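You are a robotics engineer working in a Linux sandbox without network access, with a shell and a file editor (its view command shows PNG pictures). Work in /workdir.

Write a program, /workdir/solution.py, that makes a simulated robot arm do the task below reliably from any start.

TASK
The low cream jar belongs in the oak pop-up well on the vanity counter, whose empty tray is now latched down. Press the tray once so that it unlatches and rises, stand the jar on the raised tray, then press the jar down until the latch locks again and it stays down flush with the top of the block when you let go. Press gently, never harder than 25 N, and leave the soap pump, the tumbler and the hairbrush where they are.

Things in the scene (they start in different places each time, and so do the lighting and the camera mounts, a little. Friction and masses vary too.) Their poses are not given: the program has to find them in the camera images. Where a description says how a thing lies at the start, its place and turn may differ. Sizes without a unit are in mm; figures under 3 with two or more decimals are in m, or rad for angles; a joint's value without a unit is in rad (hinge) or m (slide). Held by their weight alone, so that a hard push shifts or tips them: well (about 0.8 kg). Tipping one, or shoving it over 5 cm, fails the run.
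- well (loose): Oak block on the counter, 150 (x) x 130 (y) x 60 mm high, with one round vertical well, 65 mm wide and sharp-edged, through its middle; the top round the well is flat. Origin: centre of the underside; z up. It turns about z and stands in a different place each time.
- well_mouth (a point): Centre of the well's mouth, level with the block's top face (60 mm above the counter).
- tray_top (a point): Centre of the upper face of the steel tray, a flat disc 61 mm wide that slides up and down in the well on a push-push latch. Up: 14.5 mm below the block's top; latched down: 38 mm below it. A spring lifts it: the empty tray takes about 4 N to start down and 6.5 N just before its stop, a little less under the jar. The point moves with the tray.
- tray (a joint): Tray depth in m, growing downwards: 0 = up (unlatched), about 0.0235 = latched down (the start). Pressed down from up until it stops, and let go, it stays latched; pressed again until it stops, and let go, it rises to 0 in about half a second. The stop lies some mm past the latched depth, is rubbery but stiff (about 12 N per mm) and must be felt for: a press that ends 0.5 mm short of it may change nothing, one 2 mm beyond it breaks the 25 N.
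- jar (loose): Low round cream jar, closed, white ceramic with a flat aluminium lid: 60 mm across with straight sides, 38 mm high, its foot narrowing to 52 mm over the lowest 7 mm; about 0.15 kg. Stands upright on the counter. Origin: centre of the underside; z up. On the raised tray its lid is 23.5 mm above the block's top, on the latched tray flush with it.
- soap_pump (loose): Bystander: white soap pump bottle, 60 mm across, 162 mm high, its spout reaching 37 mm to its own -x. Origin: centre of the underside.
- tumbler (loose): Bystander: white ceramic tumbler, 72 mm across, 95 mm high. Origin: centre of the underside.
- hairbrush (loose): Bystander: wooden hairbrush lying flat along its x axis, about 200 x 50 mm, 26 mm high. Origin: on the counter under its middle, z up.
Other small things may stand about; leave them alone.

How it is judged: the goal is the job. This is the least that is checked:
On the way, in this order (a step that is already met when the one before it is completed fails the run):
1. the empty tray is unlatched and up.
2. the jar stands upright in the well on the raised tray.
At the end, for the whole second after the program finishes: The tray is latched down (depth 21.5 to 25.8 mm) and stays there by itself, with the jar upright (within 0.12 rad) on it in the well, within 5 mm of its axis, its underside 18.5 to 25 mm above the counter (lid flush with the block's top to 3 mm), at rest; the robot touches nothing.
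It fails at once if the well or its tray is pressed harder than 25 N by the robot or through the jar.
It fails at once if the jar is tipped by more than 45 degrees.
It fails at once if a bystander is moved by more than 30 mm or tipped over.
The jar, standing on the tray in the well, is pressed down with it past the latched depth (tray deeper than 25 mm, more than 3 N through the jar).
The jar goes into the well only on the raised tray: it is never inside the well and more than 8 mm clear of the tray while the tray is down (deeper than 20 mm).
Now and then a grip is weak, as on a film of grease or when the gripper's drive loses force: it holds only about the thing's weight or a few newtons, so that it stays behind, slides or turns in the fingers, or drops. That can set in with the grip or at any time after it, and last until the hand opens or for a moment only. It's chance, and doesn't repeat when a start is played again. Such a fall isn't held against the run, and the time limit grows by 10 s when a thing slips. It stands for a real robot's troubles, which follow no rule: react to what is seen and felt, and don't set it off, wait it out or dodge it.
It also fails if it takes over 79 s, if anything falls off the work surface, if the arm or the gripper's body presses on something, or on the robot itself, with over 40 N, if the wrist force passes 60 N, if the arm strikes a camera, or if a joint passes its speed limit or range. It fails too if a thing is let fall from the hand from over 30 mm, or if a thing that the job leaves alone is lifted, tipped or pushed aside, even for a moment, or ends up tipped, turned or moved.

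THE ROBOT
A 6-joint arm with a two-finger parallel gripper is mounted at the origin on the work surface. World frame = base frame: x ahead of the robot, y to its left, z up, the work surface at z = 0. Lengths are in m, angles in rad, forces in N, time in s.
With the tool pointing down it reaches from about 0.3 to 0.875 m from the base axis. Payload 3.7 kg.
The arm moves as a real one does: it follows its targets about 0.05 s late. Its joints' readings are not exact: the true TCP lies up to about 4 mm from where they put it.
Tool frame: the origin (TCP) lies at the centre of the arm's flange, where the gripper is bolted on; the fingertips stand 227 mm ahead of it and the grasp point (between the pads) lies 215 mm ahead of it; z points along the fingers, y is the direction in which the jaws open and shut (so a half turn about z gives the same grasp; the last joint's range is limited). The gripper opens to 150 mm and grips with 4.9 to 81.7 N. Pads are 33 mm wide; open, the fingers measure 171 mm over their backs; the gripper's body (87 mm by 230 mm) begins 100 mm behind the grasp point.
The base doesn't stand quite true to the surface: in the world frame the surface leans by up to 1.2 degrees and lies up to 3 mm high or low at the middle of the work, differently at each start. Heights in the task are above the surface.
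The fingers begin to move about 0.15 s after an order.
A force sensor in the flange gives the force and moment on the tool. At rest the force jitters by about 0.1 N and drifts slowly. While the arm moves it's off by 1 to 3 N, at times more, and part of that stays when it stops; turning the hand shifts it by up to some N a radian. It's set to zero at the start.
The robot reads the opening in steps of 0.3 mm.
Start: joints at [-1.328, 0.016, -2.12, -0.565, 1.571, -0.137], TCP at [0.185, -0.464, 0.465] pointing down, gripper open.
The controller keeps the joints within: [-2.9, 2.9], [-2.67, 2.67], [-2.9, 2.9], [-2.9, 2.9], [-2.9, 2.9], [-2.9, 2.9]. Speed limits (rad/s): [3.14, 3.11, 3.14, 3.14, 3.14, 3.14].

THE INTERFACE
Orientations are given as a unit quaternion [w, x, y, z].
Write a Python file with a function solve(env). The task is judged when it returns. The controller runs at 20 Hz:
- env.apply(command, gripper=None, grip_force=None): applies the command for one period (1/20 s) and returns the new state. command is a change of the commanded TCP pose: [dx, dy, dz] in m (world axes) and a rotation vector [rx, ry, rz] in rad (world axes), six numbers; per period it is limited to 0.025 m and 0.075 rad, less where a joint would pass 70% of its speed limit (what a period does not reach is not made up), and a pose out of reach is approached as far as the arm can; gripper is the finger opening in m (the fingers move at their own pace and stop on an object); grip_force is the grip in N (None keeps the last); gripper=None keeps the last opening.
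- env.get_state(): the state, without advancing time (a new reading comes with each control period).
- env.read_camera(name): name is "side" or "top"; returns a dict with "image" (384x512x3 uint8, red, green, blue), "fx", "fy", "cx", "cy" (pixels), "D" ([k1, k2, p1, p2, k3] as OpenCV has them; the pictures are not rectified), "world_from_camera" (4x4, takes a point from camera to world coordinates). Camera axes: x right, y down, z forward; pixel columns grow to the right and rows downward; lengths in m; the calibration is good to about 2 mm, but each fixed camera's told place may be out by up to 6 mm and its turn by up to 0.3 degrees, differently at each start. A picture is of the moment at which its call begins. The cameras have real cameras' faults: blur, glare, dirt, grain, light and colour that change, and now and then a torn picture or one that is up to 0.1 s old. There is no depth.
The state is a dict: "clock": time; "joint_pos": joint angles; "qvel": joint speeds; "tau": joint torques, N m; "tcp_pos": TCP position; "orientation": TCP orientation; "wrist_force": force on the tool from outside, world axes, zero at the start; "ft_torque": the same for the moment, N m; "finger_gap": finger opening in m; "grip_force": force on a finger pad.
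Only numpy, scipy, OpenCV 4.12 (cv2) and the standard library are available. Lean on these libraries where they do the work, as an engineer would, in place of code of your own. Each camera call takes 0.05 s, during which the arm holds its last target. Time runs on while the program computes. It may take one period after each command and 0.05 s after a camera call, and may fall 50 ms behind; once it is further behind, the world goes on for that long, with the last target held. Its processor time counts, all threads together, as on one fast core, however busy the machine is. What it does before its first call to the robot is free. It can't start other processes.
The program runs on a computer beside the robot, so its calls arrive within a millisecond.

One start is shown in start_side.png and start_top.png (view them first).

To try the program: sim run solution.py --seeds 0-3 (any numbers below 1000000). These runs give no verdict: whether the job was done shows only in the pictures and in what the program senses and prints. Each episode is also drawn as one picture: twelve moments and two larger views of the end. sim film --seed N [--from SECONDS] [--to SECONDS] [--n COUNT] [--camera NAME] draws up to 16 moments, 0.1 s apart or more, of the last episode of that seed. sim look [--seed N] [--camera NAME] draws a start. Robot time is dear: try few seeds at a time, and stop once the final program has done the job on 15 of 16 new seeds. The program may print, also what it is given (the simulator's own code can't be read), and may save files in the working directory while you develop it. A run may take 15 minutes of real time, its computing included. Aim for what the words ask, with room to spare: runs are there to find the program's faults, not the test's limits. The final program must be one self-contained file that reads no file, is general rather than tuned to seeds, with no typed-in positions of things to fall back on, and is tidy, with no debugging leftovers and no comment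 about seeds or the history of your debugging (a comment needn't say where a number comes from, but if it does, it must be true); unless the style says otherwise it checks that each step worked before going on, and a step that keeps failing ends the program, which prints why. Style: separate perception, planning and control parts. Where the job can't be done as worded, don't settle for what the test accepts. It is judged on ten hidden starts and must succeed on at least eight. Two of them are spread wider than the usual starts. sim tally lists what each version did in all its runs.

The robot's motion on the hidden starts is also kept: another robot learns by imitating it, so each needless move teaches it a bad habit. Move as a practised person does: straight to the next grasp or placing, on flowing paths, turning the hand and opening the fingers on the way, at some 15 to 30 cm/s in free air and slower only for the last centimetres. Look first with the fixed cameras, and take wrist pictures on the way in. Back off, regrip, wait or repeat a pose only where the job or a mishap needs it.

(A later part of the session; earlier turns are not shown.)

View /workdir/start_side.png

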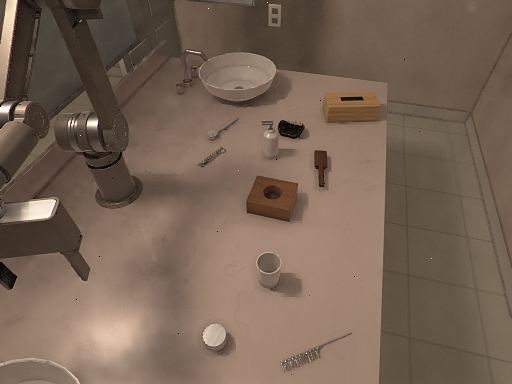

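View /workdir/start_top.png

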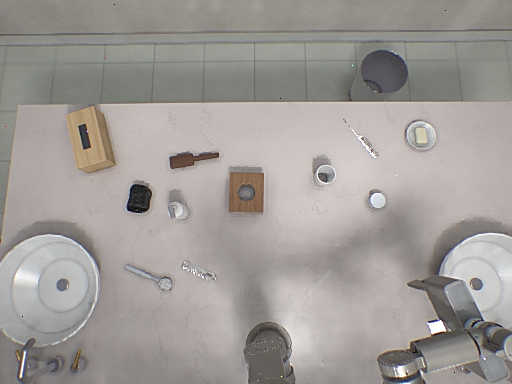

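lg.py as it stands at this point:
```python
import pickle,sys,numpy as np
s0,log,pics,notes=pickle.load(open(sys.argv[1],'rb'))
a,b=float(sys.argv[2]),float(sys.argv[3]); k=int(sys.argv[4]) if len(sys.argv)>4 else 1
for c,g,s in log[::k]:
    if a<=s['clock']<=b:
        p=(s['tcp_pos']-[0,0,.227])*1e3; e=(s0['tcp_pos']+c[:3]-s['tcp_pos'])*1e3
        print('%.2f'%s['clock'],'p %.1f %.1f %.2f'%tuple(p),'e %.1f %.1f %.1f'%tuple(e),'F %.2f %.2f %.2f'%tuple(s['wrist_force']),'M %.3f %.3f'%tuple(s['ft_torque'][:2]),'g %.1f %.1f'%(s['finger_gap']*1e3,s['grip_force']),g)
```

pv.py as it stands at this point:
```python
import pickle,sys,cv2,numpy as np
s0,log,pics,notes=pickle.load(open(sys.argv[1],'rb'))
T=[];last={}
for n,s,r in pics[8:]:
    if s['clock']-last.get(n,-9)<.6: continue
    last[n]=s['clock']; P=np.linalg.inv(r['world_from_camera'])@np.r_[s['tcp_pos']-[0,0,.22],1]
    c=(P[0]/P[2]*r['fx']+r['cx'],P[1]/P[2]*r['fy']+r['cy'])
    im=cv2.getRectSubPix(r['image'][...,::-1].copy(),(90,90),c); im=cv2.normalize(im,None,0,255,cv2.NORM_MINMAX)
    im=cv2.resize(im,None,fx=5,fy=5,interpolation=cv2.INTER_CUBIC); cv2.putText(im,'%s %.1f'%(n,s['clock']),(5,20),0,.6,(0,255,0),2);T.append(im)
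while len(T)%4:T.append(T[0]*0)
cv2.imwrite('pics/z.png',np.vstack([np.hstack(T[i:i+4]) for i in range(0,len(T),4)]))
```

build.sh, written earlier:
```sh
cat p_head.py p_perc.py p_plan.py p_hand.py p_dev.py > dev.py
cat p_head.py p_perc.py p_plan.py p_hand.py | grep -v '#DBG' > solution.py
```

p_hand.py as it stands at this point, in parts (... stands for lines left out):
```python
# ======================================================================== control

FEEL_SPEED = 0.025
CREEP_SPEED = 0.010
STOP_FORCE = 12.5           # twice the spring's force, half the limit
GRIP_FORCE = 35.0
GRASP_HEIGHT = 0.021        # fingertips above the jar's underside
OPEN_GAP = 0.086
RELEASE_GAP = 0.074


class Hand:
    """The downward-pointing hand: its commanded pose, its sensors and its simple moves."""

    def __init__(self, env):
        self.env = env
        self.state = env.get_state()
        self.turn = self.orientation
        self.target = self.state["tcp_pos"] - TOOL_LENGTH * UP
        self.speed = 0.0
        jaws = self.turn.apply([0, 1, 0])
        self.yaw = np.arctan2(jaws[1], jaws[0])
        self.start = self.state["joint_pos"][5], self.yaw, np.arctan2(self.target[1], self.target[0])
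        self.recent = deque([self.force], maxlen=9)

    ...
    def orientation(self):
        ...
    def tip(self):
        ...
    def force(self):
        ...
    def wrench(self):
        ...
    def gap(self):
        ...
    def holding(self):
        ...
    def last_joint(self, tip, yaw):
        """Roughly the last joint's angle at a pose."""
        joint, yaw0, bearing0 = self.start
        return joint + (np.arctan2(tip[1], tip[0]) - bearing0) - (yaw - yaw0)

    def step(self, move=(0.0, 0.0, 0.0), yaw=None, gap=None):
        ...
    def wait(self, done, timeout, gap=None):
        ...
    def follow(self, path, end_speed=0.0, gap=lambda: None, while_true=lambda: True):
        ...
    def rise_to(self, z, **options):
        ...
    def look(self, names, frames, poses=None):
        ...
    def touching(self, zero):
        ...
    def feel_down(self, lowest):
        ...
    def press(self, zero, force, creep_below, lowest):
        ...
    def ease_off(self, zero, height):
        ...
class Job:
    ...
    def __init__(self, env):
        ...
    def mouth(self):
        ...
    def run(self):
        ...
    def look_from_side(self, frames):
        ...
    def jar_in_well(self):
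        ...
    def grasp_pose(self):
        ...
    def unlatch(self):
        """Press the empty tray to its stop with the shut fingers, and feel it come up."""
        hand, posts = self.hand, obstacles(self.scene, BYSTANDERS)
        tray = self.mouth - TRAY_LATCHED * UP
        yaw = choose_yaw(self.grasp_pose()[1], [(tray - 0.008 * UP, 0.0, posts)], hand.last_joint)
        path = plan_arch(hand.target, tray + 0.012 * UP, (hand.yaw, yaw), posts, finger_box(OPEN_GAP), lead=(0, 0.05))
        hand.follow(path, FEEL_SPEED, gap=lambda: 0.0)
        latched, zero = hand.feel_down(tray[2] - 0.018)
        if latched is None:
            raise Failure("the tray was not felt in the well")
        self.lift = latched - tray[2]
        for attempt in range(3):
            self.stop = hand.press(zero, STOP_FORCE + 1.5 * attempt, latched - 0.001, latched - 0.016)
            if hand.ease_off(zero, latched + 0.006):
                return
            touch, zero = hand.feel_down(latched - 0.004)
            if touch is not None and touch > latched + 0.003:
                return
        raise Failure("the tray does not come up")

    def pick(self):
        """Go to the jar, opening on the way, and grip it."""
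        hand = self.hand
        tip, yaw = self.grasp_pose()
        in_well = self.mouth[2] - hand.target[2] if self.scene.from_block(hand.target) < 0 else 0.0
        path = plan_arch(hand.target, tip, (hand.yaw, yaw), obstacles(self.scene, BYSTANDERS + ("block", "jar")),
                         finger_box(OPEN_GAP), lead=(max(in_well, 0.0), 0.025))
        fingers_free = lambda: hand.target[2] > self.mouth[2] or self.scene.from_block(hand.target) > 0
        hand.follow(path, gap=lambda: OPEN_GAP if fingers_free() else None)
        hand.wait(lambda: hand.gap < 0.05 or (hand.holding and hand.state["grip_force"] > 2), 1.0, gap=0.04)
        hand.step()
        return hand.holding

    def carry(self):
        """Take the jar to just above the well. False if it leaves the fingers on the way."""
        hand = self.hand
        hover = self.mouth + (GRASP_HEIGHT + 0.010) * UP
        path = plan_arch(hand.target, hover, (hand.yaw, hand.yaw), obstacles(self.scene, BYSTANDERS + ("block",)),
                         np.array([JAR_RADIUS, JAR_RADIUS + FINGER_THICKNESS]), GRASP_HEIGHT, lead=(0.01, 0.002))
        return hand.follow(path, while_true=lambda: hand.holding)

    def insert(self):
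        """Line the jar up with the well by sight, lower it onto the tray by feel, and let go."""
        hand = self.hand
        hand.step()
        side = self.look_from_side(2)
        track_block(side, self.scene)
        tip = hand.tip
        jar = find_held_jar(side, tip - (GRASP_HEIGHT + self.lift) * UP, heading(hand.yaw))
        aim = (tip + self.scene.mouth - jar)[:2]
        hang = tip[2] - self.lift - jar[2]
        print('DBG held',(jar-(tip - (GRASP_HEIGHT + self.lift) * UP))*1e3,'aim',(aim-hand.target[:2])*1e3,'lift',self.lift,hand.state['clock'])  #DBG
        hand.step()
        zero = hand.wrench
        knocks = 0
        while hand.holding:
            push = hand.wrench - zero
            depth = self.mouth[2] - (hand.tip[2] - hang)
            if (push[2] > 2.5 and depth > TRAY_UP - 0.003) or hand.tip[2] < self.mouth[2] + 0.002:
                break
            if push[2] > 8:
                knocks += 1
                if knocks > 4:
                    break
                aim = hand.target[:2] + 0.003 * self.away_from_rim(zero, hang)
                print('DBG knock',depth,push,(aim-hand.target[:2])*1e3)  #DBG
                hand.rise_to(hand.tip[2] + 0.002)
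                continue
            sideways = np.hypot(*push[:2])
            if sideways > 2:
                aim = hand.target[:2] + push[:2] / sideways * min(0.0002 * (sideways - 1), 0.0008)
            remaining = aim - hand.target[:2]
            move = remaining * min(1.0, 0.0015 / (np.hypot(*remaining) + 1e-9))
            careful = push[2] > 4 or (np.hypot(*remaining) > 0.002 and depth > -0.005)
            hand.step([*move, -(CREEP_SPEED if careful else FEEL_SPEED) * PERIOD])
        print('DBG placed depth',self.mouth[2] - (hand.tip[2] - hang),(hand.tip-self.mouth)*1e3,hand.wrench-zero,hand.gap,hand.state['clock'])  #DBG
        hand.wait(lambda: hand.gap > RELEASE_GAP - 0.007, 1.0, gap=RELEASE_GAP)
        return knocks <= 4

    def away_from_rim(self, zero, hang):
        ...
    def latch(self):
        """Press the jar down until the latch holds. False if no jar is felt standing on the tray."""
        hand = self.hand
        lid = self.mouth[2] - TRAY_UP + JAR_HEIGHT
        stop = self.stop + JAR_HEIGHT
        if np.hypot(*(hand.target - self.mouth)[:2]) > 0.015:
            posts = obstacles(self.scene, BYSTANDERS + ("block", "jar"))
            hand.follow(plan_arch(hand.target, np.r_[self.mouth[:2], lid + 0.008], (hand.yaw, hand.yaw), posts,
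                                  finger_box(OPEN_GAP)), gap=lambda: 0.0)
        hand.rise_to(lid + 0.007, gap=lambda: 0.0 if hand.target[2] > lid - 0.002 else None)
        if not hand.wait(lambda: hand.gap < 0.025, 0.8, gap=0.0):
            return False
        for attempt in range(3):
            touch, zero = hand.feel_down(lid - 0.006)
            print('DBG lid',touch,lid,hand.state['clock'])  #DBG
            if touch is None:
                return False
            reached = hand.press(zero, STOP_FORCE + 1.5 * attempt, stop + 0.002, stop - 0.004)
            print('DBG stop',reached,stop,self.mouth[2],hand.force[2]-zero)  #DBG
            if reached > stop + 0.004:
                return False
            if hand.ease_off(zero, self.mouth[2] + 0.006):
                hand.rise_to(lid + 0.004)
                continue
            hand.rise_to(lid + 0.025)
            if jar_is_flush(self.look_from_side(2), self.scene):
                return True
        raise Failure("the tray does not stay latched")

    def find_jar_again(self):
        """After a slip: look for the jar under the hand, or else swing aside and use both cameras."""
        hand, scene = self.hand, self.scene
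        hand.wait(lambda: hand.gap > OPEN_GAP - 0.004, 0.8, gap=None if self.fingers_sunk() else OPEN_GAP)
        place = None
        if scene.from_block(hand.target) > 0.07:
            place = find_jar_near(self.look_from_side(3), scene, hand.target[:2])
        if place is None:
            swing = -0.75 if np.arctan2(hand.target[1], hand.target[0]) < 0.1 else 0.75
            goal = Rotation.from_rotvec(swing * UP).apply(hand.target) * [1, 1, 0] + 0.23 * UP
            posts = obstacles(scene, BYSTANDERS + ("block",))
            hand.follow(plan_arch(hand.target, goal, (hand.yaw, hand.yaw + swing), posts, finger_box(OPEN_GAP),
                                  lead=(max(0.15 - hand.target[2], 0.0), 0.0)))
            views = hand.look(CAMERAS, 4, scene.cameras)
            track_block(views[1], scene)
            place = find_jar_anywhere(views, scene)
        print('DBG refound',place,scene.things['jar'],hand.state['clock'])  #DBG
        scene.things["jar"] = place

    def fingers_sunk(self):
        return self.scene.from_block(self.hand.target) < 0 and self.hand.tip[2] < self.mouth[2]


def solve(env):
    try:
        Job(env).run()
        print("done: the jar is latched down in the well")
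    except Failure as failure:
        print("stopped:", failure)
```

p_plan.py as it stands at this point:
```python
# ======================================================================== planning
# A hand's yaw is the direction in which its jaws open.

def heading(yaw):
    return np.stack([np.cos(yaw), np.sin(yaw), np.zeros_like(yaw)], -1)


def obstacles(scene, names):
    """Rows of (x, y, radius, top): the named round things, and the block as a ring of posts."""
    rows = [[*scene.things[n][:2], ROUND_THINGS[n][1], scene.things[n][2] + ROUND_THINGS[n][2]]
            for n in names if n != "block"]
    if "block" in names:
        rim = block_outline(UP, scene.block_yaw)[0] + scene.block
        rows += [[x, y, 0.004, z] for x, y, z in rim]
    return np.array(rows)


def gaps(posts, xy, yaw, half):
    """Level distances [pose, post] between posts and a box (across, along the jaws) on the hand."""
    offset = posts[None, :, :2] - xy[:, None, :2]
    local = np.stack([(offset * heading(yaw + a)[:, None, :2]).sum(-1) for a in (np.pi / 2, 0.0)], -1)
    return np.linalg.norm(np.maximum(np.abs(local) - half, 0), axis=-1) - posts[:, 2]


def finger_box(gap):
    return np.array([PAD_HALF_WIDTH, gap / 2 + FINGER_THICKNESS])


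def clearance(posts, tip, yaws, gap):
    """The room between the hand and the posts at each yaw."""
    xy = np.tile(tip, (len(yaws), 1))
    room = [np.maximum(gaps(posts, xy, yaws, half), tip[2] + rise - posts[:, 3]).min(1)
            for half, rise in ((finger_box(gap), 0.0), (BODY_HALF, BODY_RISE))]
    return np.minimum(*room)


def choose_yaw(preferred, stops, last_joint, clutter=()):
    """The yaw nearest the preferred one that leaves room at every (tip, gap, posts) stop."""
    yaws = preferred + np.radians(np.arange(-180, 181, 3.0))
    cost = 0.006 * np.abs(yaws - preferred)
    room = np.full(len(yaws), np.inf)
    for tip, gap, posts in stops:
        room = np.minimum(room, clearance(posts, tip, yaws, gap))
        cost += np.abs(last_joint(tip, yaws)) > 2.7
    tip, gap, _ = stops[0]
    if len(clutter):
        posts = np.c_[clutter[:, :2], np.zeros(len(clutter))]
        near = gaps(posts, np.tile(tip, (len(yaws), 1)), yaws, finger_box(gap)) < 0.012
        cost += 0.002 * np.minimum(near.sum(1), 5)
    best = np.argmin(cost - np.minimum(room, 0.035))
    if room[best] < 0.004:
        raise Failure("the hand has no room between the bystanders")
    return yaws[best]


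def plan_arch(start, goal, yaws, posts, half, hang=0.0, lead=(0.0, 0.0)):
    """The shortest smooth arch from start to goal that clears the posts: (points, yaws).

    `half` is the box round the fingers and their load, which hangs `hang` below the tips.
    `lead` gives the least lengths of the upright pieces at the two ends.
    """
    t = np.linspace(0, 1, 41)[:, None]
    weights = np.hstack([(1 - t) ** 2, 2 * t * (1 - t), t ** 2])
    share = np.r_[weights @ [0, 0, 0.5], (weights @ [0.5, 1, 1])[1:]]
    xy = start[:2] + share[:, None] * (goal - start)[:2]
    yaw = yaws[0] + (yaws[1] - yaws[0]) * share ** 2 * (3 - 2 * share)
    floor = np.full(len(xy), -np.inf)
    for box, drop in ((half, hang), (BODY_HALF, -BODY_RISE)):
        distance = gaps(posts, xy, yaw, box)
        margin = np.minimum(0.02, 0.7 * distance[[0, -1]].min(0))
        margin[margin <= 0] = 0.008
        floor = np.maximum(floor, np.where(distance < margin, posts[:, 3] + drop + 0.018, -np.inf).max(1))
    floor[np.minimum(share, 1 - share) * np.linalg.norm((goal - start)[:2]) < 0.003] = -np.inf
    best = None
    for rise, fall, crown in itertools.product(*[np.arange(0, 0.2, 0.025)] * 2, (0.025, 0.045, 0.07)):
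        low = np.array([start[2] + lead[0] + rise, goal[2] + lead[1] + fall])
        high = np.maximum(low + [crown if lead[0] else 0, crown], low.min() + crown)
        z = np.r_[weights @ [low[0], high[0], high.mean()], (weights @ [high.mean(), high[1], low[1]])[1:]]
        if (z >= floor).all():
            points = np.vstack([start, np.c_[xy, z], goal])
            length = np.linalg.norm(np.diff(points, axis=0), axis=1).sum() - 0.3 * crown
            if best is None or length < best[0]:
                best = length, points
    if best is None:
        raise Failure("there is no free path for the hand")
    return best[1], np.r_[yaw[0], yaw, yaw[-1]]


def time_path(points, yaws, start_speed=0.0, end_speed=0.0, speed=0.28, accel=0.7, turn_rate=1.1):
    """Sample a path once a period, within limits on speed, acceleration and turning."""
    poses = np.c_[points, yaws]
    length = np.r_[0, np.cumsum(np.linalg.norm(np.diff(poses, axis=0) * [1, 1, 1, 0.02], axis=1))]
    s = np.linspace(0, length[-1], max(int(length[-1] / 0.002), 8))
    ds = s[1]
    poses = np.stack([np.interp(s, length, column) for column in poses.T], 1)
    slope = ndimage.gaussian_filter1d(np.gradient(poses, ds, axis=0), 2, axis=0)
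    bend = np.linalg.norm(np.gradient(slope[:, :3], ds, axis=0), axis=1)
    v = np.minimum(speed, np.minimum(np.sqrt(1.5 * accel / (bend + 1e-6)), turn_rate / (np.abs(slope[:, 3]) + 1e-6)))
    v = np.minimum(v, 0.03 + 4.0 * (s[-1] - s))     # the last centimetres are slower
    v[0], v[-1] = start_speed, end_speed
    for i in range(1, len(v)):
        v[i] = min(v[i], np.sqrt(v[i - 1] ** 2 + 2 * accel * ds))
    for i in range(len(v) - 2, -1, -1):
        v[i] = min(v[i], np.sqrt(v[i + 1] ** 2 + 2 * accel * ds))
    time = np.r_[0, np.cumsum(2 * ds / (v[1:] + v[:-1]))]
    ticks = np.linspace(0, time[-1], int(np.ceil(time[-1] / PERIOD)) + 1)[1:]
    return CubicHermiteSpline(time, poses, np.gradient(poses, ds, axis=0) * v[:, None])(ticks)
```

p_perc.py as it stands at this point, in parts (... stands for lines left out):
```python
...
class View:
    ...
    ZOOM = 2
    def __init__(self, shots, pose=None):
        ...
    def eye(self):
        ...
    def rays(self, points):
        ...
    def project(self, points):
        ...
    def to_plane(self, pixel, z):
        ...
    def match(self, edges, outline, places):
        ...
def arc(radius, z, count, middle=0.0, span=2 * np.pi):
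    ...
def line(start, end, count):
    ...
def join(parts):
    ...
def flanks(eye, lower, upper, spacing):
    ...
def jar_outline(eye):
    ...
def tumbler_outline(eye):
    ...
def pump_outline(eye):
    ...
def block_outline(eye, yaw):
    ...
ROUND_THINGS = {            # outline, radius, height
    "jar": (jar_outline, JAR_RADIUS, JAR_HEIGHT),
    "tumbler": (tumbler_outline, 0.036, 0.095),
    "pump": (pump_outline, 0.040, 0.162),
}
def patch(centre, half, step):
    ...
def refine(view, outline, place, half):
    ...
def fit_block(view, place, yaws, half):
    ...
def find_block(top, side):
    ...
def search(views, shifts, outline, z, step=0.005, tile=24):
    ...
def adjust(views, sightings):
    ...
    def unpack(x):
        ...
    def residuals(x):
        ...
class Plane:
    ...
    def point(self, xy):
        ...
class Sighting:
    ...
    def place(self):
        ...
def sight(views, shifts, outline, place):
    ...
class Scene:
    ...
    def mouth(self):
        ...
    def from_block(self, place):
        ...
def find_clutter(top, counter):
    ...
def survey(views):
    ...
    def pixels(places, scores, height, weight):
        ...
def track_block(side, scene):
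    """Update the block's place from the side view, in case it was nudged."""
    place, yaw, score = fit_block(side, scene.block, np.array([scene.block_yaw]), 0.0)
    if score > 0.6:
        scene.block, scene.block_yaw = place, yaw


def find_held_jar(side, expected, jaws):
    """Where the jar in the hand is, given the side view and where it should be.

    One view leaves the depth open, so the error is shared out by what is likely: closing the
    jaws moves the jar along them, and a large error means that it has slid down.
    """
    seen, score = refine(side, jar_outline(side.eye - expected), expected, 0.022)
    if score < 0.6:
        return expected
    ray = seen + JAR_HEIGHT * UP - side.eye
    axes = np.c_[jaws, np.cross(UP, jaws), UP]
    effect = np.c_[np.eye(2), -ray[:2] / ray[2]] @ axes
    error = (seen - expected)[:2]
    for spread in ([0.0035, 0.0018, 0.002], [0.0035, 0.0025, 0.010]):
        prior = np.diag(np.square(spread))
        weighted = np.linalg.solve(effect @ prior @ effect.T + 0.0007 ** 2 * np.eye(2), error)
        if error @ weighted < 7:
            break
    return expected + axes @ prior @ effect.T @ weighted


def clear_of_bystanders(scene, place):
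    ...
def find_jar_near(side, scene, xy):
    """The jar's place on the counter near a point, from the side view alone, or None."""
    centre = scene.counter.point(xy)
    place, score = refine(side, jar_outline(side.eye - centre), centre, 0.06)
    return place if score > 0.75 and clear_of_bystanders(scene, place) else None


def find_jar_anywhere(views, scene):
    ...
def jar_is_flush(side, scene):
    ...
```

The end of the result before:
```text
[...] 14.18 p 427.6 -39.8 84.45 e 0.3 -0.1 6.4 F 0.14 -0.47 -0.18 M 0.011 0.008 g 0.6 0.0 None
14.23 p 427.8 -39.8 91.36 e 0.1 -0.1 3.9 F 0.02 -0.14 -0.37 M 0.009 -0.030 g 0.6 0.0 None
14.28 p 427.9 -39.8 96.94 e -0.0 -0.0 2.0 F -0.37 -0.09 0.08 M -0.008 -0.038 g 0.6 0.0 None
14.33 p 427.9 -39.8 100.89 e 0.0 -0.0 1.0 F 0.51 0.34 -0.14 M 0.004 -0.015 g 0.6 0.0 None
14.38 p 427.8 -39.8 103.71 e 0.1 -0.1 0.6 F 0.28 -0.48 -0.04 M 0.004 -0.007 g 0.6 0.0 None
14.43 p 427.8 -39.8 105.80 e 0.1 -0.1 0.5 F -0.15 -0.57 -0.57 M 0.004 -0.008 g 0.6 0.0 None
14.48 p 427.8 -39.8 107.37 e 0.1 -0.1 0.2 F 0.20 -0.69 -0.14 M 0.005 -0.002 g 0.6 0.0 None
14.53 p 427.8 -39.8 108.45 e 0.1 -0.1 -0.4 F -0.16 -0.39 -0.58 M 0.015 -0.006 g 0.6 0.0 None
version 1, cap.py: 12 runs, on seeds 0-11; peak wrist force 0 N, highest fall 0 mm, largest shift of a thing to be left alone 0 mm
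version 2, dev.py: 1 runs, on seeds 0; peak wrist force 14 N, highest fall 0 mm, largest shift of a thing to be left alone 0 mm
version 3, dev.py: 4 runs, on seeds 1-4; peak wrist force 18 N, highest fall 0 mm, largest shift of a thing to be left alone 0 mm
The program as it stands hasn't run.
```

```bash
cd /workdir; python3 - <<'E'
def sub(s,a,b):
    assert a in s,a
    return s.replace(a,b)
s=open('p_hand.py').read()
s=sub(s,"CREEP_SPEED = 0.010","CREEP_SPEED = 0.008")
s=sub(s,"STOP_FORCE = 12.5           # twice the spring's force, half the limit","STOP_FORCE = 12.0           # well above the spring's force, half the limit")
s=sub(s,"OPEN_GAP = 0.086","OPEN_GAP = 0.090")
s=sub(s,"latched - 0.001, latched - 0.016","latched, latched - 0.016")
s=sub(s,"stop + 0.002, stop - 0.004","stop + 0.0035, stop - 0.004")
s=sub(s,'''        in_well = self.mouth[2] - hand.target[2] if self.scene.from_block(hand.target) < 0 else 0.0
''','''        sunk = self.mouth[2] + 0.004 - hand.target[2] if self.scene.from_block(hand.target) < 0 else 0.0
''').replace("max(in_well, 0.0)","max(sunk, 0.0)")
s=sub(s,'''        fingers_free = lambda: hand.target[2] > self.mouth[2] or self.scene.from_block(hand.target) > 0
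        hand.follow(path, gap=lambda: OPEN_GAP if fingers_free() else None)
        hand.wait(lambda: hand.gap < 0.05 or (hand.holding and hand.state["grip_force"] > 2), 1.0, gap=0.04)
''','''
        def gap():
            if np.linalg.norm(hand.target - tip) < 0.003:
                return GRIP_GAP
            in_well = hand.target[2] < self.mouth[2] and self.scene.from_block(hand.target) < 0
            return None if in_well else OPEN_GAP

        hand.follow(path, gap=gap)
        hand.wait(lambda: hand.gap < 0.05 or (hand.holding and hand.state["grip_force"] > 2), 1.0, gap=GRIP_GAP)
''')
s=sub(s,"RELEASE_GAP = 0.074\n","RELEASE_GAP = 0.074\nGRIP_GAP = 0.040            # ordered; the fingers reach it only without the jar\n")
s=sub(s,"(GRASP_HEIGHT + 0.010) * UP","(GRASP_HEIGHT + 0.015) * UP")
s=sub(s,'''            hand.step([*move, -(CREEP_SPEED if careful else FEEL_SPEED) * PERIOD])''','''            speed = CREEP_SPEED if careful else FEEL_SPEED if depth > -0.007 else 1.6 * FEEL_SPEED
            hand.step([*move, -speed * PERIOD])''')
s=sub(s,'''            posts = obstacles(self.scene, BYSTANDERS + ("block", "jar"))
            hand.follow(plan_arch(hand.target, np.r_[self.mouth[:2], lid + 0.008], (hand.yaw, hand.yaw), posts,
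                                  finger_box(OPEN_GAP)), gap=lambda: 0.0)
''','''            posts = obstacles(self.scene, BYSTANDERS)
            yaw = choose_yaw(hand.yaw, [(self.mouth - 0.008 * UP, 0.0, posts)], hand.last_joint)
            hand.follow(plan_arch(hand.target, np.r_[self.mouth[:2], lid + 0.008], (hand.yaw, yaw), posts,
                                  finger_box(OPEN_GAP), lead=(0, 0.02)), FEEL_SPEED, gap=lambda: 0.0)
''')
i=s.index("        for attempt in range(3):\n            touch, zero = hand.feel_down(lid"); j=s.index("def solve(env)")
s=s[:i]+'''        for attempt in range(3):
            touch, zero = hand.feel_down(lid - 0.006)
            print('DBG lid',touch,lid,hand.state['clock'])  #DBG
            if touch is None:       # no jar at first; after a press, a jar that has stayed down
                hand.rise_to(lid + 0.025)
                return attempt > 0
            reached = hand.press(zero, STOP_FORCE + 1.5 * attempt, stop + 0.0035, stop - 0.004)
            print('DBG stop',reached,stop,self.mouth[2],hand.force[2]-zero)  #DBG
            if reached > stop + 0.004:
                hand.rise_to(touch + 0.015)
                return False
            if hand.ease_off(zero, self.mouth[2] + 0.006):
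                hand.rise_to(lid + 0.006)
                continue
            hand.rise_to(lid + 0.025)
            if jar_is_flush(self.look_from_side(2), self.scene):
                return True
        raise Failure("the tray does not stay latched")

    def find_jar_again(self):
        """After a slip: look for the jar under the hand, or else swing aside and use both cameras."""
        hand, scene = self.hand, self.scene
        hand.wait(lambda: hand.gap > OPEN_GAP - 0.004, 0.8, gap=OPEN_GAP)
        place = None
        if scene.from_block(hand.target) > 0.04 and hand.target[2] > scene.things["jar"][2] + JAR_HEIGHT:
            place = find_jar_near(self.look_from_side(3), scene, hand.target[:2])
        if place is None:
            hand.follow(plan_retreat(scene, hand.target, hand.yaw, hand.home, OPEN_GAP))
            views = hand.look(CAMERAS, 4, scene.cameras)
            track_block(views[1], scene)
            place = find_jar_anywhere(views, scene)
        print('DBG refound',place,scene.things['jar'],hand.state['clock'])  #DBG
        scene.things["jar"] = place


'''+s[j:]
s=sub(s,'''        self.start = self.state["joint_pos"][5], self.yaw, np.arctan2(self.target[1], self.target[0])
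''','''        self.home = self.target
        self.start = self.state["joint_pos"][5], self.yaw
''')
s=sub(s,'''        joint, yaw0, bearing0 = self.start
        return joint + (np.arctan2(tip[1], tip[0]) - bearing0) - (yaw - yaw0)''','''        joint, start_yaw = self.start
        return joint + (bearing(tip) - bearing(self.home)) - (yaw - start_yaw)''')
open('p_hand.py','w').write(s)

p=open('p_plan.py').read()
p=sub(p,"def obstacles(",'''def bearing(place):
    return np.arctan2(place[1], place[0])


def obstacles(''')
p=sub(p,'''    floor = np.full(len(xy), -np.inf)
''','''    from_ends = np.minimum(share, 1 - share) * np.linalg.norm((goal - start)[:2])
    floor = np.where(from_ends > 0.025, CLUTTER_HEIGHT + hang, -np.inf)
''')
p=sub(p,"floor[np.minimum(share, 1 - share) * np.linalg.norm((goal - start)[:2]) < 0.003]","floor[from_ends < 0.003]")
p=sub(p,"(0.025, 0.045, 0.07)","(0.016, 0.03, 0.05, 0.07)")
p=sub(p,"jaws open.\n\n","jaws open.\n\nCLUTTER_HEIGHT = 0.055      # travel stays above the small things that lie about\n\n\n")
p=sub(p,"def time_path(",'''def plan_retreat(scene, tip, yaw, home, gap):
    """A swing towards the starting pose, far enough to give both cameras a free view."""
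    swing = max(bearing(tip) - 0.8, bearing(home)) - bearing(home)
    goal = Rotation.from_rotvec(swing * UP).apply(home)
    return plan_arch(tip, goal, (yaw, yaw), obstacles(scene, BYSTANDERS + ("block",)), finger_box(gap),
                     lead=(max(scene.mouth[2] + JAR_HEIGHT - tip[2], 0.005), 0.0))


def time_path(''')
open('p_plan.py','w').write(p)

s=open('p_perc.py').read()
s=sub(s,'''    return place if score > 0.75 and clear_of_bystanders(scene, place) else None''','''    rims = [side.to_plane(side.project(scene.things[n] + 0.097 * UP), place[2] + JAR_HEIGHT) for n in BYSTANDERS]
    is_rim = any(np.linalg.norm((place - rim)[:2]) < 0.02 for rim in rims)     # they look like a lid
    print('DBG near',score,is_rim)  #DBG
    return place if score > 0.7 and not is_rim and clear_of_bystanders(scene, place) else None''')
open('p_perc.py','w').write(s)
E
sh build.sh
cat > inj.py <<'E'
import sys
s=open('dev.py').read(); m=sys.argv[1]
if m=='aim':
    s=s.replace("aim = (tip + self.scene.mouth - jar)[:2]","aim = (tip + self.scene.mouth - jar)[:2]+np.array(%s)"%sys.argv[2])
else:
    cond={'stay':'True','mid':'self.scene.from_block(hand.target)<0.10','top':'np.hypot(*(hand.target-self.mouth)[:2])<%s'%(sys.argv[2] if len(sys.argv)>2 else 0)}[m]
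    s=s.replace("return hand.follow(path, while_true=lambda: hand.holding)","""st=self.__dict__.setdefault('inj',[0])
        def g():
            if st[0] or (%s): st[0]+=1
            return 0.066 if 0<st[0]<%d else GRIP_GAP
        if st[0]==0 and %r=='stay': hand.wait(lambda:False,.15,gap=.066)
        return hand.follow(path, gap=g,while_true=lambda: hand.holding)"""%(cond,7 if m=='stay' else 4,m))
open('inj_dev.py','w').write(s)
E
python3 inj.py aim "[0.004,-0.004]"; sim run inj_dev.py --seeds 5; python3 inj.py aim "[-0.006,0.008]"; sim run inj_dev.py --seeds 6;  python3 inj.py stay; sim run inj_dev.py --seeds 7; python3 inj.py mid; sim run inj_dev.py --seeds 9;  python3 inj.py top 0.09; sim run inj_dev.py --seeds 8
```

```text
seed 5: ran (16.91 s, 0.66 s of it while the program computed)
  peaks (forces smoothed over 0.04 s; joint_speed as a share of its limit): {'wrist_N': 14.78, 'joint_speed': 0.22}
  printed:
    DBG held [-3.1273 -2.5294 -1.336 ] aim [ 8.3273 -1.1706] lift 0.000741640858691564 9.8833
    DBG placed depth 0.014846784621881319 [ 6.9364 -1.7752  7.4892] [-1.4936  0.1458  3.7591  0.1532  0.4004 -0.0197] 0.058865 11.2167
    DBG lid 0.08311223925374615 0.08382621082538962 12.6667
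    DBG stop 0.05359570288192897 0.053503347567703384 0.060326210825389616 13.735885119765285
    DBG flush 1.235010027885437 0.10949665307998657
    done: the jar is latched down in the well
    data/run_919aa.pkl end 15.6083
seed 5 drawn, picture: /workdir/pics/film_18_5.png
1 run
seed 6: ran (18.65 s, 0.7 s of it while the program computed)
  peaks (forces smoothed over 0.04 s; joint_speed as a share of its limit): {'wrist_N': 14.32, 'joint_speed': 0.22}
  printed:
    DBG held [-0.2324 -1.3526 -1.6397] aim [-6.9676  9.6526] lift 0.004602833791844223 11.4833
    DBG placed depth 0.018318489577996006 [-4.8119  8.1391  4.3212] [-1.1264 -0.2922  3.3997 -0.0423  0.1079 -0.0047] 0.05917 13.0
    DBG lid 0.08824732976451445 0.08898542203831664 14.45
    DBG stop 0.058967918159056165 0.058900487642872416 0.06548542203831664 13.841681946913194
    DBG flush 1.1230652332305908 0.1086052656173706
    done: the jar is latched down in the well
    data/run_2f5b3.pkl end 17.35
seed 6 drawn, picture: /workdir/pics/film_19_6.png
1 run
seed 7: ran (21.21 s, 0.76 s of it while the program computed)
  peaks (forces smoothed over 0.04 s; joint_speed as a share of its limit): {'wrist_N': 13.48, 'joint_speed': 0.24}
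  printed:
    DBG near 0.894545316696167 False
    DBG refound [ 0.6045 -0.3055 -0.0009] [ 0.6062 -0.3038 -0.001 ] 10.3583
    DBG held [0. 0. 0.] aim [-2.1 -0.6] lift 0.0033640983476458594 14.5167
    DBG placed depth 0.011904749406227544 [ 0.5967 -0.4229  9.0953] [-0.9056  0.3279  4.3537  0.1269  0.0759  0.0136] 0.05917 15.7583
    DBG lid 0.08776978171114878 0.08745244857573561 17.1083
    DBG stop 0.05773475351607235 0.057682360725293584 0.06395244857573562 13.99920725945916
    DBG flush 1.1745191812515259 0.03487711027264595
    done: the jar is latched down in the well
    data/run_5b92f.pkl end 19.9083
seed 7 drawn, picture: /workdir/pics/film_20_7.png
1 run
seed 9: ran (24.47 s, 1.02 s of it while the program computed)
  peaks (forces smoothed over 0.04 s; joint_speed as a share of its limit): {'wrist_N': 13.75, 'joint_speed': 0.32}
  printed:
    DBG refound [0.4795 0.126  0.0016] [ 0.5512  0.3828 -0.0025] 12.4917
    DBG held [ 0.5156 -0.6215 -0.8889] aim [-0.5156  0.9215] lift 0.0016539580155728387 17.7917
    DBG placed depth 0.013293886811000834 [-0.3446  0.4618  8.595 ] [-0.4723 -0.721   3.1927  0.0248  0.2673 -0.0205] 0.05917 19.0333
    DBG lid 0.08553188288770107 0.08560614644428836 20.3833
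    DBG stop 0.05629692132164857 0.05625730044704368 0.062106146444288364 13.984847447107674
    DBG flush 1.3111234903335571 0.2866000533103943
    done: the jar is latched down in the well
    data/run_7a72c.pkl end 23.175
seed 9 drawn, picture: /workdir/pics/film_21_9.png
1 run
seed 8: ran (20.97 s, 1.02 s of it while the program computed)
  peaks (forces smoothed over 0.04 s; joint_speed as a share of its limit): {'wrist_N': 13.46, 'joint_speed': 0.23}
  printed:
    DBG refound [0.5508 0.0384 0.0413] [ 0.3986 -0.2805  0.001 ] 13.2417
    DBG lid 0.08570056230564717 0.08528652376258618 16.7167
    DBG stop 0.05565025048652253 0.0556842897570697 0.06178652376258618 13.476252561499875
    DBG flush 0.9819821715354919 0.04816265031695366
    done: the jar is latched down in the well
    data/run_9323f.pkl end 19.6667
seed 8 drawn, picture: /workdir/pics/film_22_8.png
1 run
```

```bash
cd /workdir; python3 lg.py data/run_2f5b3.pkl 11.4 13.2; python3 pv.py data/run_5b92f.pkl; sim film --seed 9 --from 9 --to 19 --n 12
```

View /workdir/pics/z.png

View /workdir/pics/film_21_9.png

```text
11.43 p 524.6 128.4 102.18 e -0.3 0.3 -0.7 F -0.32 0.17 -1.06 M 0.030 0.033 g 59.2 35.0 None
11.48 p 524.4 128.4 101.38 e -0.1 0.4 0.1 F -0.42 0.12 -0.98 M 0.027 0.056 g 59.2 35.0 None
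11.75 p 524.4 128.4 101.52 e -0.1 0.4 -0.0 F -0.20 0.24 -0.59 M 0.027 0.027 g 59.2 35.0 None
11.80 p 524.4 128.5 101.76 e -0.9 1.5 -2.3 F -0.23 -0.70 -0.47 M -0.048 0.053 g 59.2 35.0 None
11.85 p 523.9 129.3 101.58 e -1.3 1.9 -4.1 F 0.57 -0.13 0.17 M 0.002 -0.051 g 59.2 35.0 None
11.90 p 523.0 130.6 99.83 e -1.3 1.8 -4.3 F -1.03 -0.13 -0.06 M 0.024 0.026 g 59.2 35.0 None
11.95 p 521.8 132.0 97.17 e -1.0 1.6 -3.7 F -0.45 -0.80 -1.41 M 0.007 0.018 g 59.2 35.0 None
12.00 p 520.7 133.4 94.48 e -0.8 1.5 -3.0 F -1.17 -0.06 -0.75 M 0.039 0.052 g 59.2 35.0 None
12.05 p 519.7 134.7 92.06 e -0.7 1.3 -1.8 F -0.86 -0.14 -0.99 M 0.020 0.047 g 59.2 35.0 None
12.10 p 518.8 136.0 90.27 e -0.6 1.3 -0.4 F -0.98 -0.75 -1.56 M -0.006 0.032 g 59.2 35.0 None
12.15 p 518.0 137.2 89.46 e -0.6 1.2 -0.9 F -0.66 -0.45 -1.52 M -0.003 0.030 g 59.2 35.0 None
12.20 p 517.4 138.3 89.02 e 0.0 0.1 -1.7 F -0.88 -0.23 -0.80 M 0.041 0.047 g 59.2 35.0 None
12.25 p 517.2 138.6 88.15 e 0.2 -0.2 -2.1 F -0.50 -0.72 -0.88 M 0.021 0.037 g 59.2 35.0 None
12.30 p 517.3 138.6 86.93 e 0.1 -0.2 -2.1 F -0.44 -0.62 -0.48 M -0.004 0.034 g 59.2 35.0 None
12.35 p 517.4 138.6 85.57 e 0.0 -0.2 -2.0 F -0.33 -1.24 0.28 M 0.007 0.067 g 59.2 35.0 None
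12.40 p 517.4 138.6 84.24 e -0.0 -0.2 -1.9 F -0.79 -1.16 2.97 M -0.185 -0.009 g 59.2 35.0 None
12.45 p 517.7 138.6 83.56 e -0.3 -0.2 -2.5 F 0.78 -1.52 4.80 M -0.329 -0.191 g 59.2 35.0 None
12.50 p 517.8 138.6 82.48 e -0.3 -0.4 -1.8 F 1.69 -0.54 1.34 M -0.161 -0.388 g 59.2 35.0 None
12.55 p 517.7 138.5 81.28 e -0.1 -0.3 -1.8 F 1.46 -1.19 0.89 M -0.162 -0.261 g 59.2 35.0 None
12.60 p 517.8 138.3 80.24 e 0.1 -0.3 -2.1 F 1.70 -1.54 0.83 M -0.189 -0.358 g 59.2 35.0 None
12.65 p 518.0 138.1 79.07 e 0.1 -0.3 -2.1 F 1.26 -1.29 0.61 M -0.186 -0.407 g 59.2 35.0 None
12.70 p 518.2 137.8 77.71 e 0.0 -0.2 -2.0 F 0.85 -1.06 0.36 M -0.163 -0.392 g 59.2 35.0 None
12.75 p 518.4 137.6 76.29 e -0.1 -0.0 -1.9 F 0.80 -0.77 -0.97 M -0.115 -0.396 g 59.2 35.0 None
12.80 p 518.3 137.5 74.79 e -0.1 0.1 -1.6 F 0.53 -0.52 -0.80 M -0.077 -0.344 g 59.2 35.0 None
12.85 p 518.2 137.5 73.39 e -0.0 0.1 -1.5 F 0.46 -0.06 -1.18 M -0.044 -0.351 g 59.2 35.0 None
12.90 p 518.2 137.5 72.11 e 0.0 0.1 -1.4 F 0.92 0.58 -0.79 M -0.033 -0.353 g 59.2 35.0 None
12.95 p 518.2 137.5 70.89 e 0.0 0.1 -1.5 F 1.10 -0.07 -0.41 M -0.038 -0.294 g 59.2 35.0 None
13.00 p 518.2 137.5 69.81 e -0.0 0.1 -1.6 F -1.33 -0.05 2.81 M -0.015 0.135 g 59.2 35.0 None
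13.05 p 518.3 137.5 68.82 e -0.0 0.1 -0.6 F 0.81 -0.25 1.43 M 0.025 -0.259 g 59.2 35.0 0.074
13.10 p 518.3 137.5 68.43 e -0.1 0.1 -0.2 F 0.47 -0.39 1.67 M 0.047 -0.282 g 59.2 35.0 0.074
13.15 p 518.3 137.5 68.43 e -0.1 0.1 -0.2 F 0.24 -0.22 1.82 M 0.031 -0.214 g 59.2 35.0 0.074
13.20 p 518.2 137.5 68.36 e -0.0 0.1 -0.2 F -0.29 -0.19 -0.26 M -0.006 -0.022 g 62.8 0.0 0.074
picture: /workdir/pics/part_0_9.png
```

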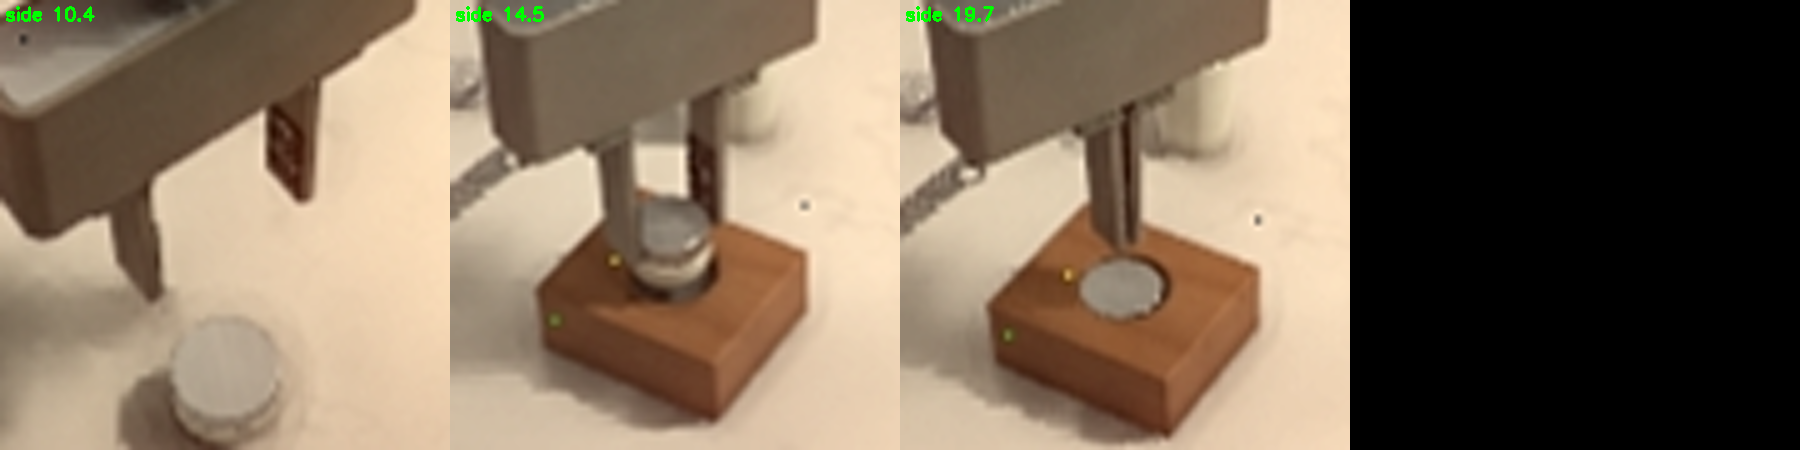

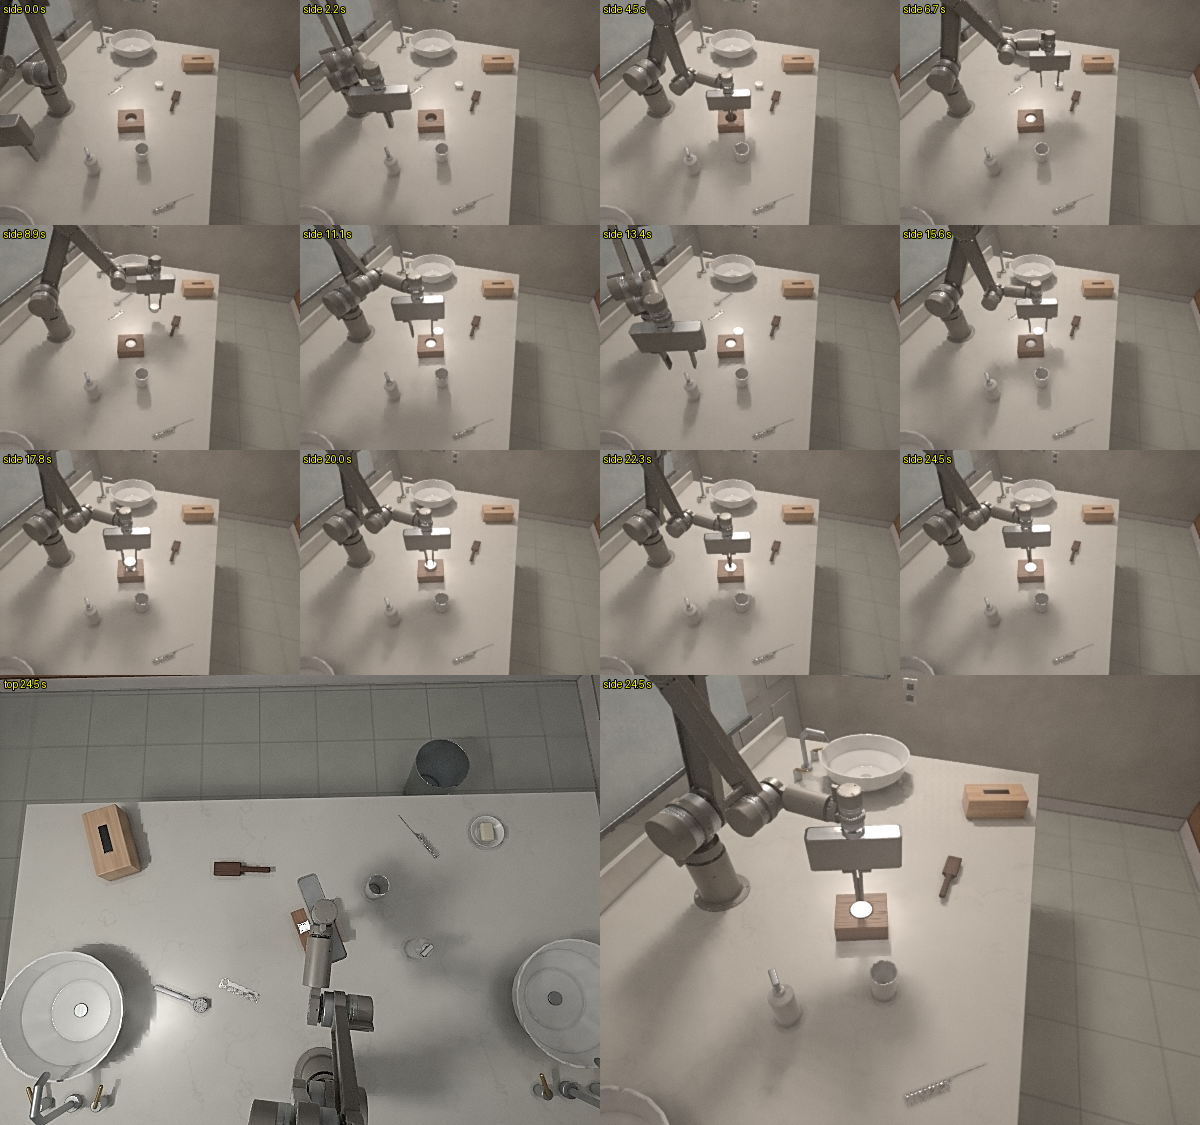

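```bash
cd /workdir; python3 - <<'E'
def sub(s,a,b):
    assert a in s,a
    return s.replace(a,b)
s=open('p_perc.py').read()
s=sub(s,'''def find_held_jar(side, expected, jaws):
    """Where the jar in the hand is, given the side view and where it should be.
''','''def hidden_by_hand(points, eye, axes):
    """Which points of the held jar, given relative to its origin, lie behind a finger or the body."""
    towards = eye / np.linalg.norm(eye)
    samples = (points[:, None] + np.arange(0.002, 0.2, 0.004)[:, None] * towards) @ axes
    along, across, z = np.abs(samples[..., 0]), np.abs(samples[..., 1]), samples[..., 2] - GRASP_HEIGHT
    finger = (z > 0) & (across < PAD_HALF_WIDTH) & (along > JAR_RADIUS) & (along < JAR_RADIUS + FINGER_THICKNESS)
    body = (z > BODY_RISE) & (across < BODY_HALF[0]) & (along < BODY_HALF[1])
    return (finger | body).any(1)


def find_held_jar(side, expected, jaws):
    """Where the jar in the hand is, given the side view and where it should be.
''')
s=sub(s,'''    seen, score = refine(side, jar_outline(side.eye - expected), expected, 0.022)
    if score < 0.6:
        return expected
    ray = seen + JAR_HEIGHT * UP - side.eye
    axes = np.c_[jaws, np.cross(UP, jaws), UP]
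''','''    axes = np.c_[jaws, np.cross(UP, jaws), UP]
    points, tangents = jar_outline(side.eye - expected)
    shown = ~hidden_by_hand(points, side.eye - expected, axes)
    if shown.sum() < 18:
        return expected
    seen, score = refine(side, (points[shown], tangents[shown]), expected, 0.022)
    print('DBG lid seen',shown.sum(),round(score,2),(seen-expected)*1e3)  #DBG
    if score < 0.6:
        return expected
    ray = seen + JAR_HEIGHT * UP - side.eye
''')
open('p_perc.py','w').write(s)
s=open('p_hand.py').read()
l="GRASP_HEIGHT = 0.021        # fingertips above the jar's underside\n"
open('p_hand.py','w').write(sub(s,l,""))
h=open('p_head.py').read(); open('p_head.py','w').write(sub(h,"REACH =",l+"REACH ="))
E
sh build.sh
cat > t3.py <<'E'
import pickle,sys,glob,os
exec(open('p_head.py').read()+open('p_perc.py').read()+open('p_plan.py').read())
np.set_printoptions(precision=1,suppress=True,linewidth=200)
T=[]
for f in (sys.argv[1:] or sorted(glob.glob('data/run_*'),key=os.path.getmtime)[1:]):
    s0,log,pics,notes=pickle.load(open(f,'rb'))
    V=[View([r for n,s,r in pics[:8] if n==c]) for c in CAMERAS]; sc=survey(V)
    H=[(s,r) for n,s,r in pics[8:] if .052<s['finger_gap']<.066][:2]
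    if not H: continue
    lift=[s for c,g,s in log if s['grip_force']>.4][0]['tcp_pos'][2]-.227+.0006-(sc.mouth[2]-.038)
    s=H[0][0]; R=Rotation.from_quat(s['orientation'],scalar_first=True); tip=s['tcp_pos']+R.apply([0,0,.227]); j=R.apply([0,1,0]); 
    v=View([r for _,r in H],sc.cameras['side']); e=tip-(.021+lift)*UP
    b=sc.block; track_block(v,sc)
    print(f,'yaw %.0f'%(np.degrees(np.arctan2(j[1],j[0]))%180),'blk',(sc.block-b)*1e3,end=' ')
    jar=find_held_jar(v,e,j); print('    ->',(jar-e)*1e3)
    px=v.project(jar_outline(v.eye-jar)[0]+jar); m=px.mean(0).astype(int)
    im=np.exp(cv2.getRectSubPix(v.log,(110,110),tuple(m.astype(float))))[...,::-1]; im=cv2.normalize(im,None,0,255,cv2.NORM_MINMAX).astype(np.uint8)
    im=cv2.resize(im,None,fx=3,fy=3,interpolation=cv2.INTER_CUBIC)
    for q in px: cv2.circle(im,tuple(np.round((q-m+55)*3-.5).astype(int)),1,(0,0,255),-1)
    T.append(im)
while len(T)%4:T.append(T[0]*0)
cv2.imwrite('pics/z.png',np.vstack([np.hstack(T[i:i+4]) for i in range(0,len(T),4)]))
E
python3 t3.py; python3 inj.py aim "[0.010,0.004]"; sim run inj_dev.py --seeds 10;  python3 inj.py top 0.125; sim run inj_dev.py --seeds 11
```

View /workdir/pics/z.png

```text
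data/run_cce1a.pkl yaw 22 blk [-1.5  0.   0. ] DBG lid seen 35 1.26 [ 4.2 -0.6  0. ]
    -> [ 3.6  0.4 -1.1]
data/run_ee983.pkl yaw 7 blk [-0.9 -0.6  0. ] DBG lid seen 31 0.94 [ 0.6 -5.4  0. ]
    -> [-0.4 -2.4 -2.8]
data/run_c3081.pkl yaw 22 blk [-1.8 -0.9  0. ] DBG lid seen 36 0.91 [-2.7 -2.1  0. ]
    -> [-2.8 -1.5 -0.5]
data/run_ab4a2.pkl yaw 22 blk [-1.5 -0.9  0. ] DBG lid seen 35 0.87 [-6.9 -2.7  0. ]
    -> [-6.6 -2.6 -0. ]
data/run_919aa.pkl yaw 25 blk [1.2 0.3 0. ] DBG lid seen 29 1.04 [-2.7 -3.6  0. ]
    -> [-2.8 -2.3 -1.2]
data/run_2f5b3.pkl yaw 22 blk [-1.2  0.3  0. ] DBG lid seen 33 0.9 [-1.5 -3.9  0. ]
    -> [-2.  -2.  -1.6]
data/run_5b92f.pkl yaw 49 blk [-2.1 -0.6  0. ] DBG lid seen 27 0.79 [ -1.8 -10.2   0. ]
    -> [-3.7 -2.7 -6.7]
data/run_7a72c.pkl yaw 19 blk [-1.5  0.   0. ] DBG lid seen 33 1.12 [ 0.9 -1.5  0. ]
    -> [ 0.5 -0.6 -0.9]
seed 10: ran (13.0 s, 0.5 s of it while the program computed)
  peaks (forces smoothed over 0.04 s; joint_speed as a share of its limit): {'wrist_N': 19.05, 'joint_speed': 0.37}
  printed:
    DBG lid seen 20 1.19 [-5.1  0.6  0. ]
    DBG held [-4.8229  0.5487  0.1505] aim [13.0229  3.7513] lift 0.0030102132490626224 9.7917
    DBG knock 0.00036494326966297896 [-1.7559 -0.1802 10.9148  0.0231  0.3109  0.0064] [-2.887  -0.8154]
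    DBG knock 0.001009028762472955 [-4.7425 -0.6994 15.1775 -0.0154  0.998  -0.0024] [-2.9602 -0.4869]
    stopped: the hand ran into something
    data/run_020b1.pkl end 11.7
seed 10 drawn, picture: /workdir/pics/film_23_10.png
1 run
seed 11: ran (23.46 s, 1.06 s of it while the program computed)
  peaks (forces smoothed over 0.04 s; joint_speed as a share of its limit): {'wrist_N': 14.35, 'joint_speed': 0.26}
  printed:
    DBG refound [ 0.5191 -0.041   0.0576] [ 0.6881 -0.159   0.0004] 12.1417
    DBG lid seen 35 0.99 [-5.1 -3.3  0. ]
    DBG held [-5.1143 -2.5902 -0.64  ] aim [4.8143 2.2902] lift 0.00033671945100714057 16.4083
    DBG placed depth 0.01780943967458979 [5.4149 2.3944 3.8305] [-1.1282  0.2133  4.403   0.0016  0.2369 -0.0078] 0.058865 17.85
    DBG lid 0.08304905121897742 0.0830567948895914 19.25
    DBG stop 0.05270574360051841 0.052691115238556345 0.059556794889591404 14.424214303542493
    DBG flush 1.1934500932693481 0.10372994840145111
    done: the jar is latched down in the well
    data/run_53c0a.pkl end 22.1583
seed 11 drawn, picture: /workdir/pics/film_24_11.png
1 run
```

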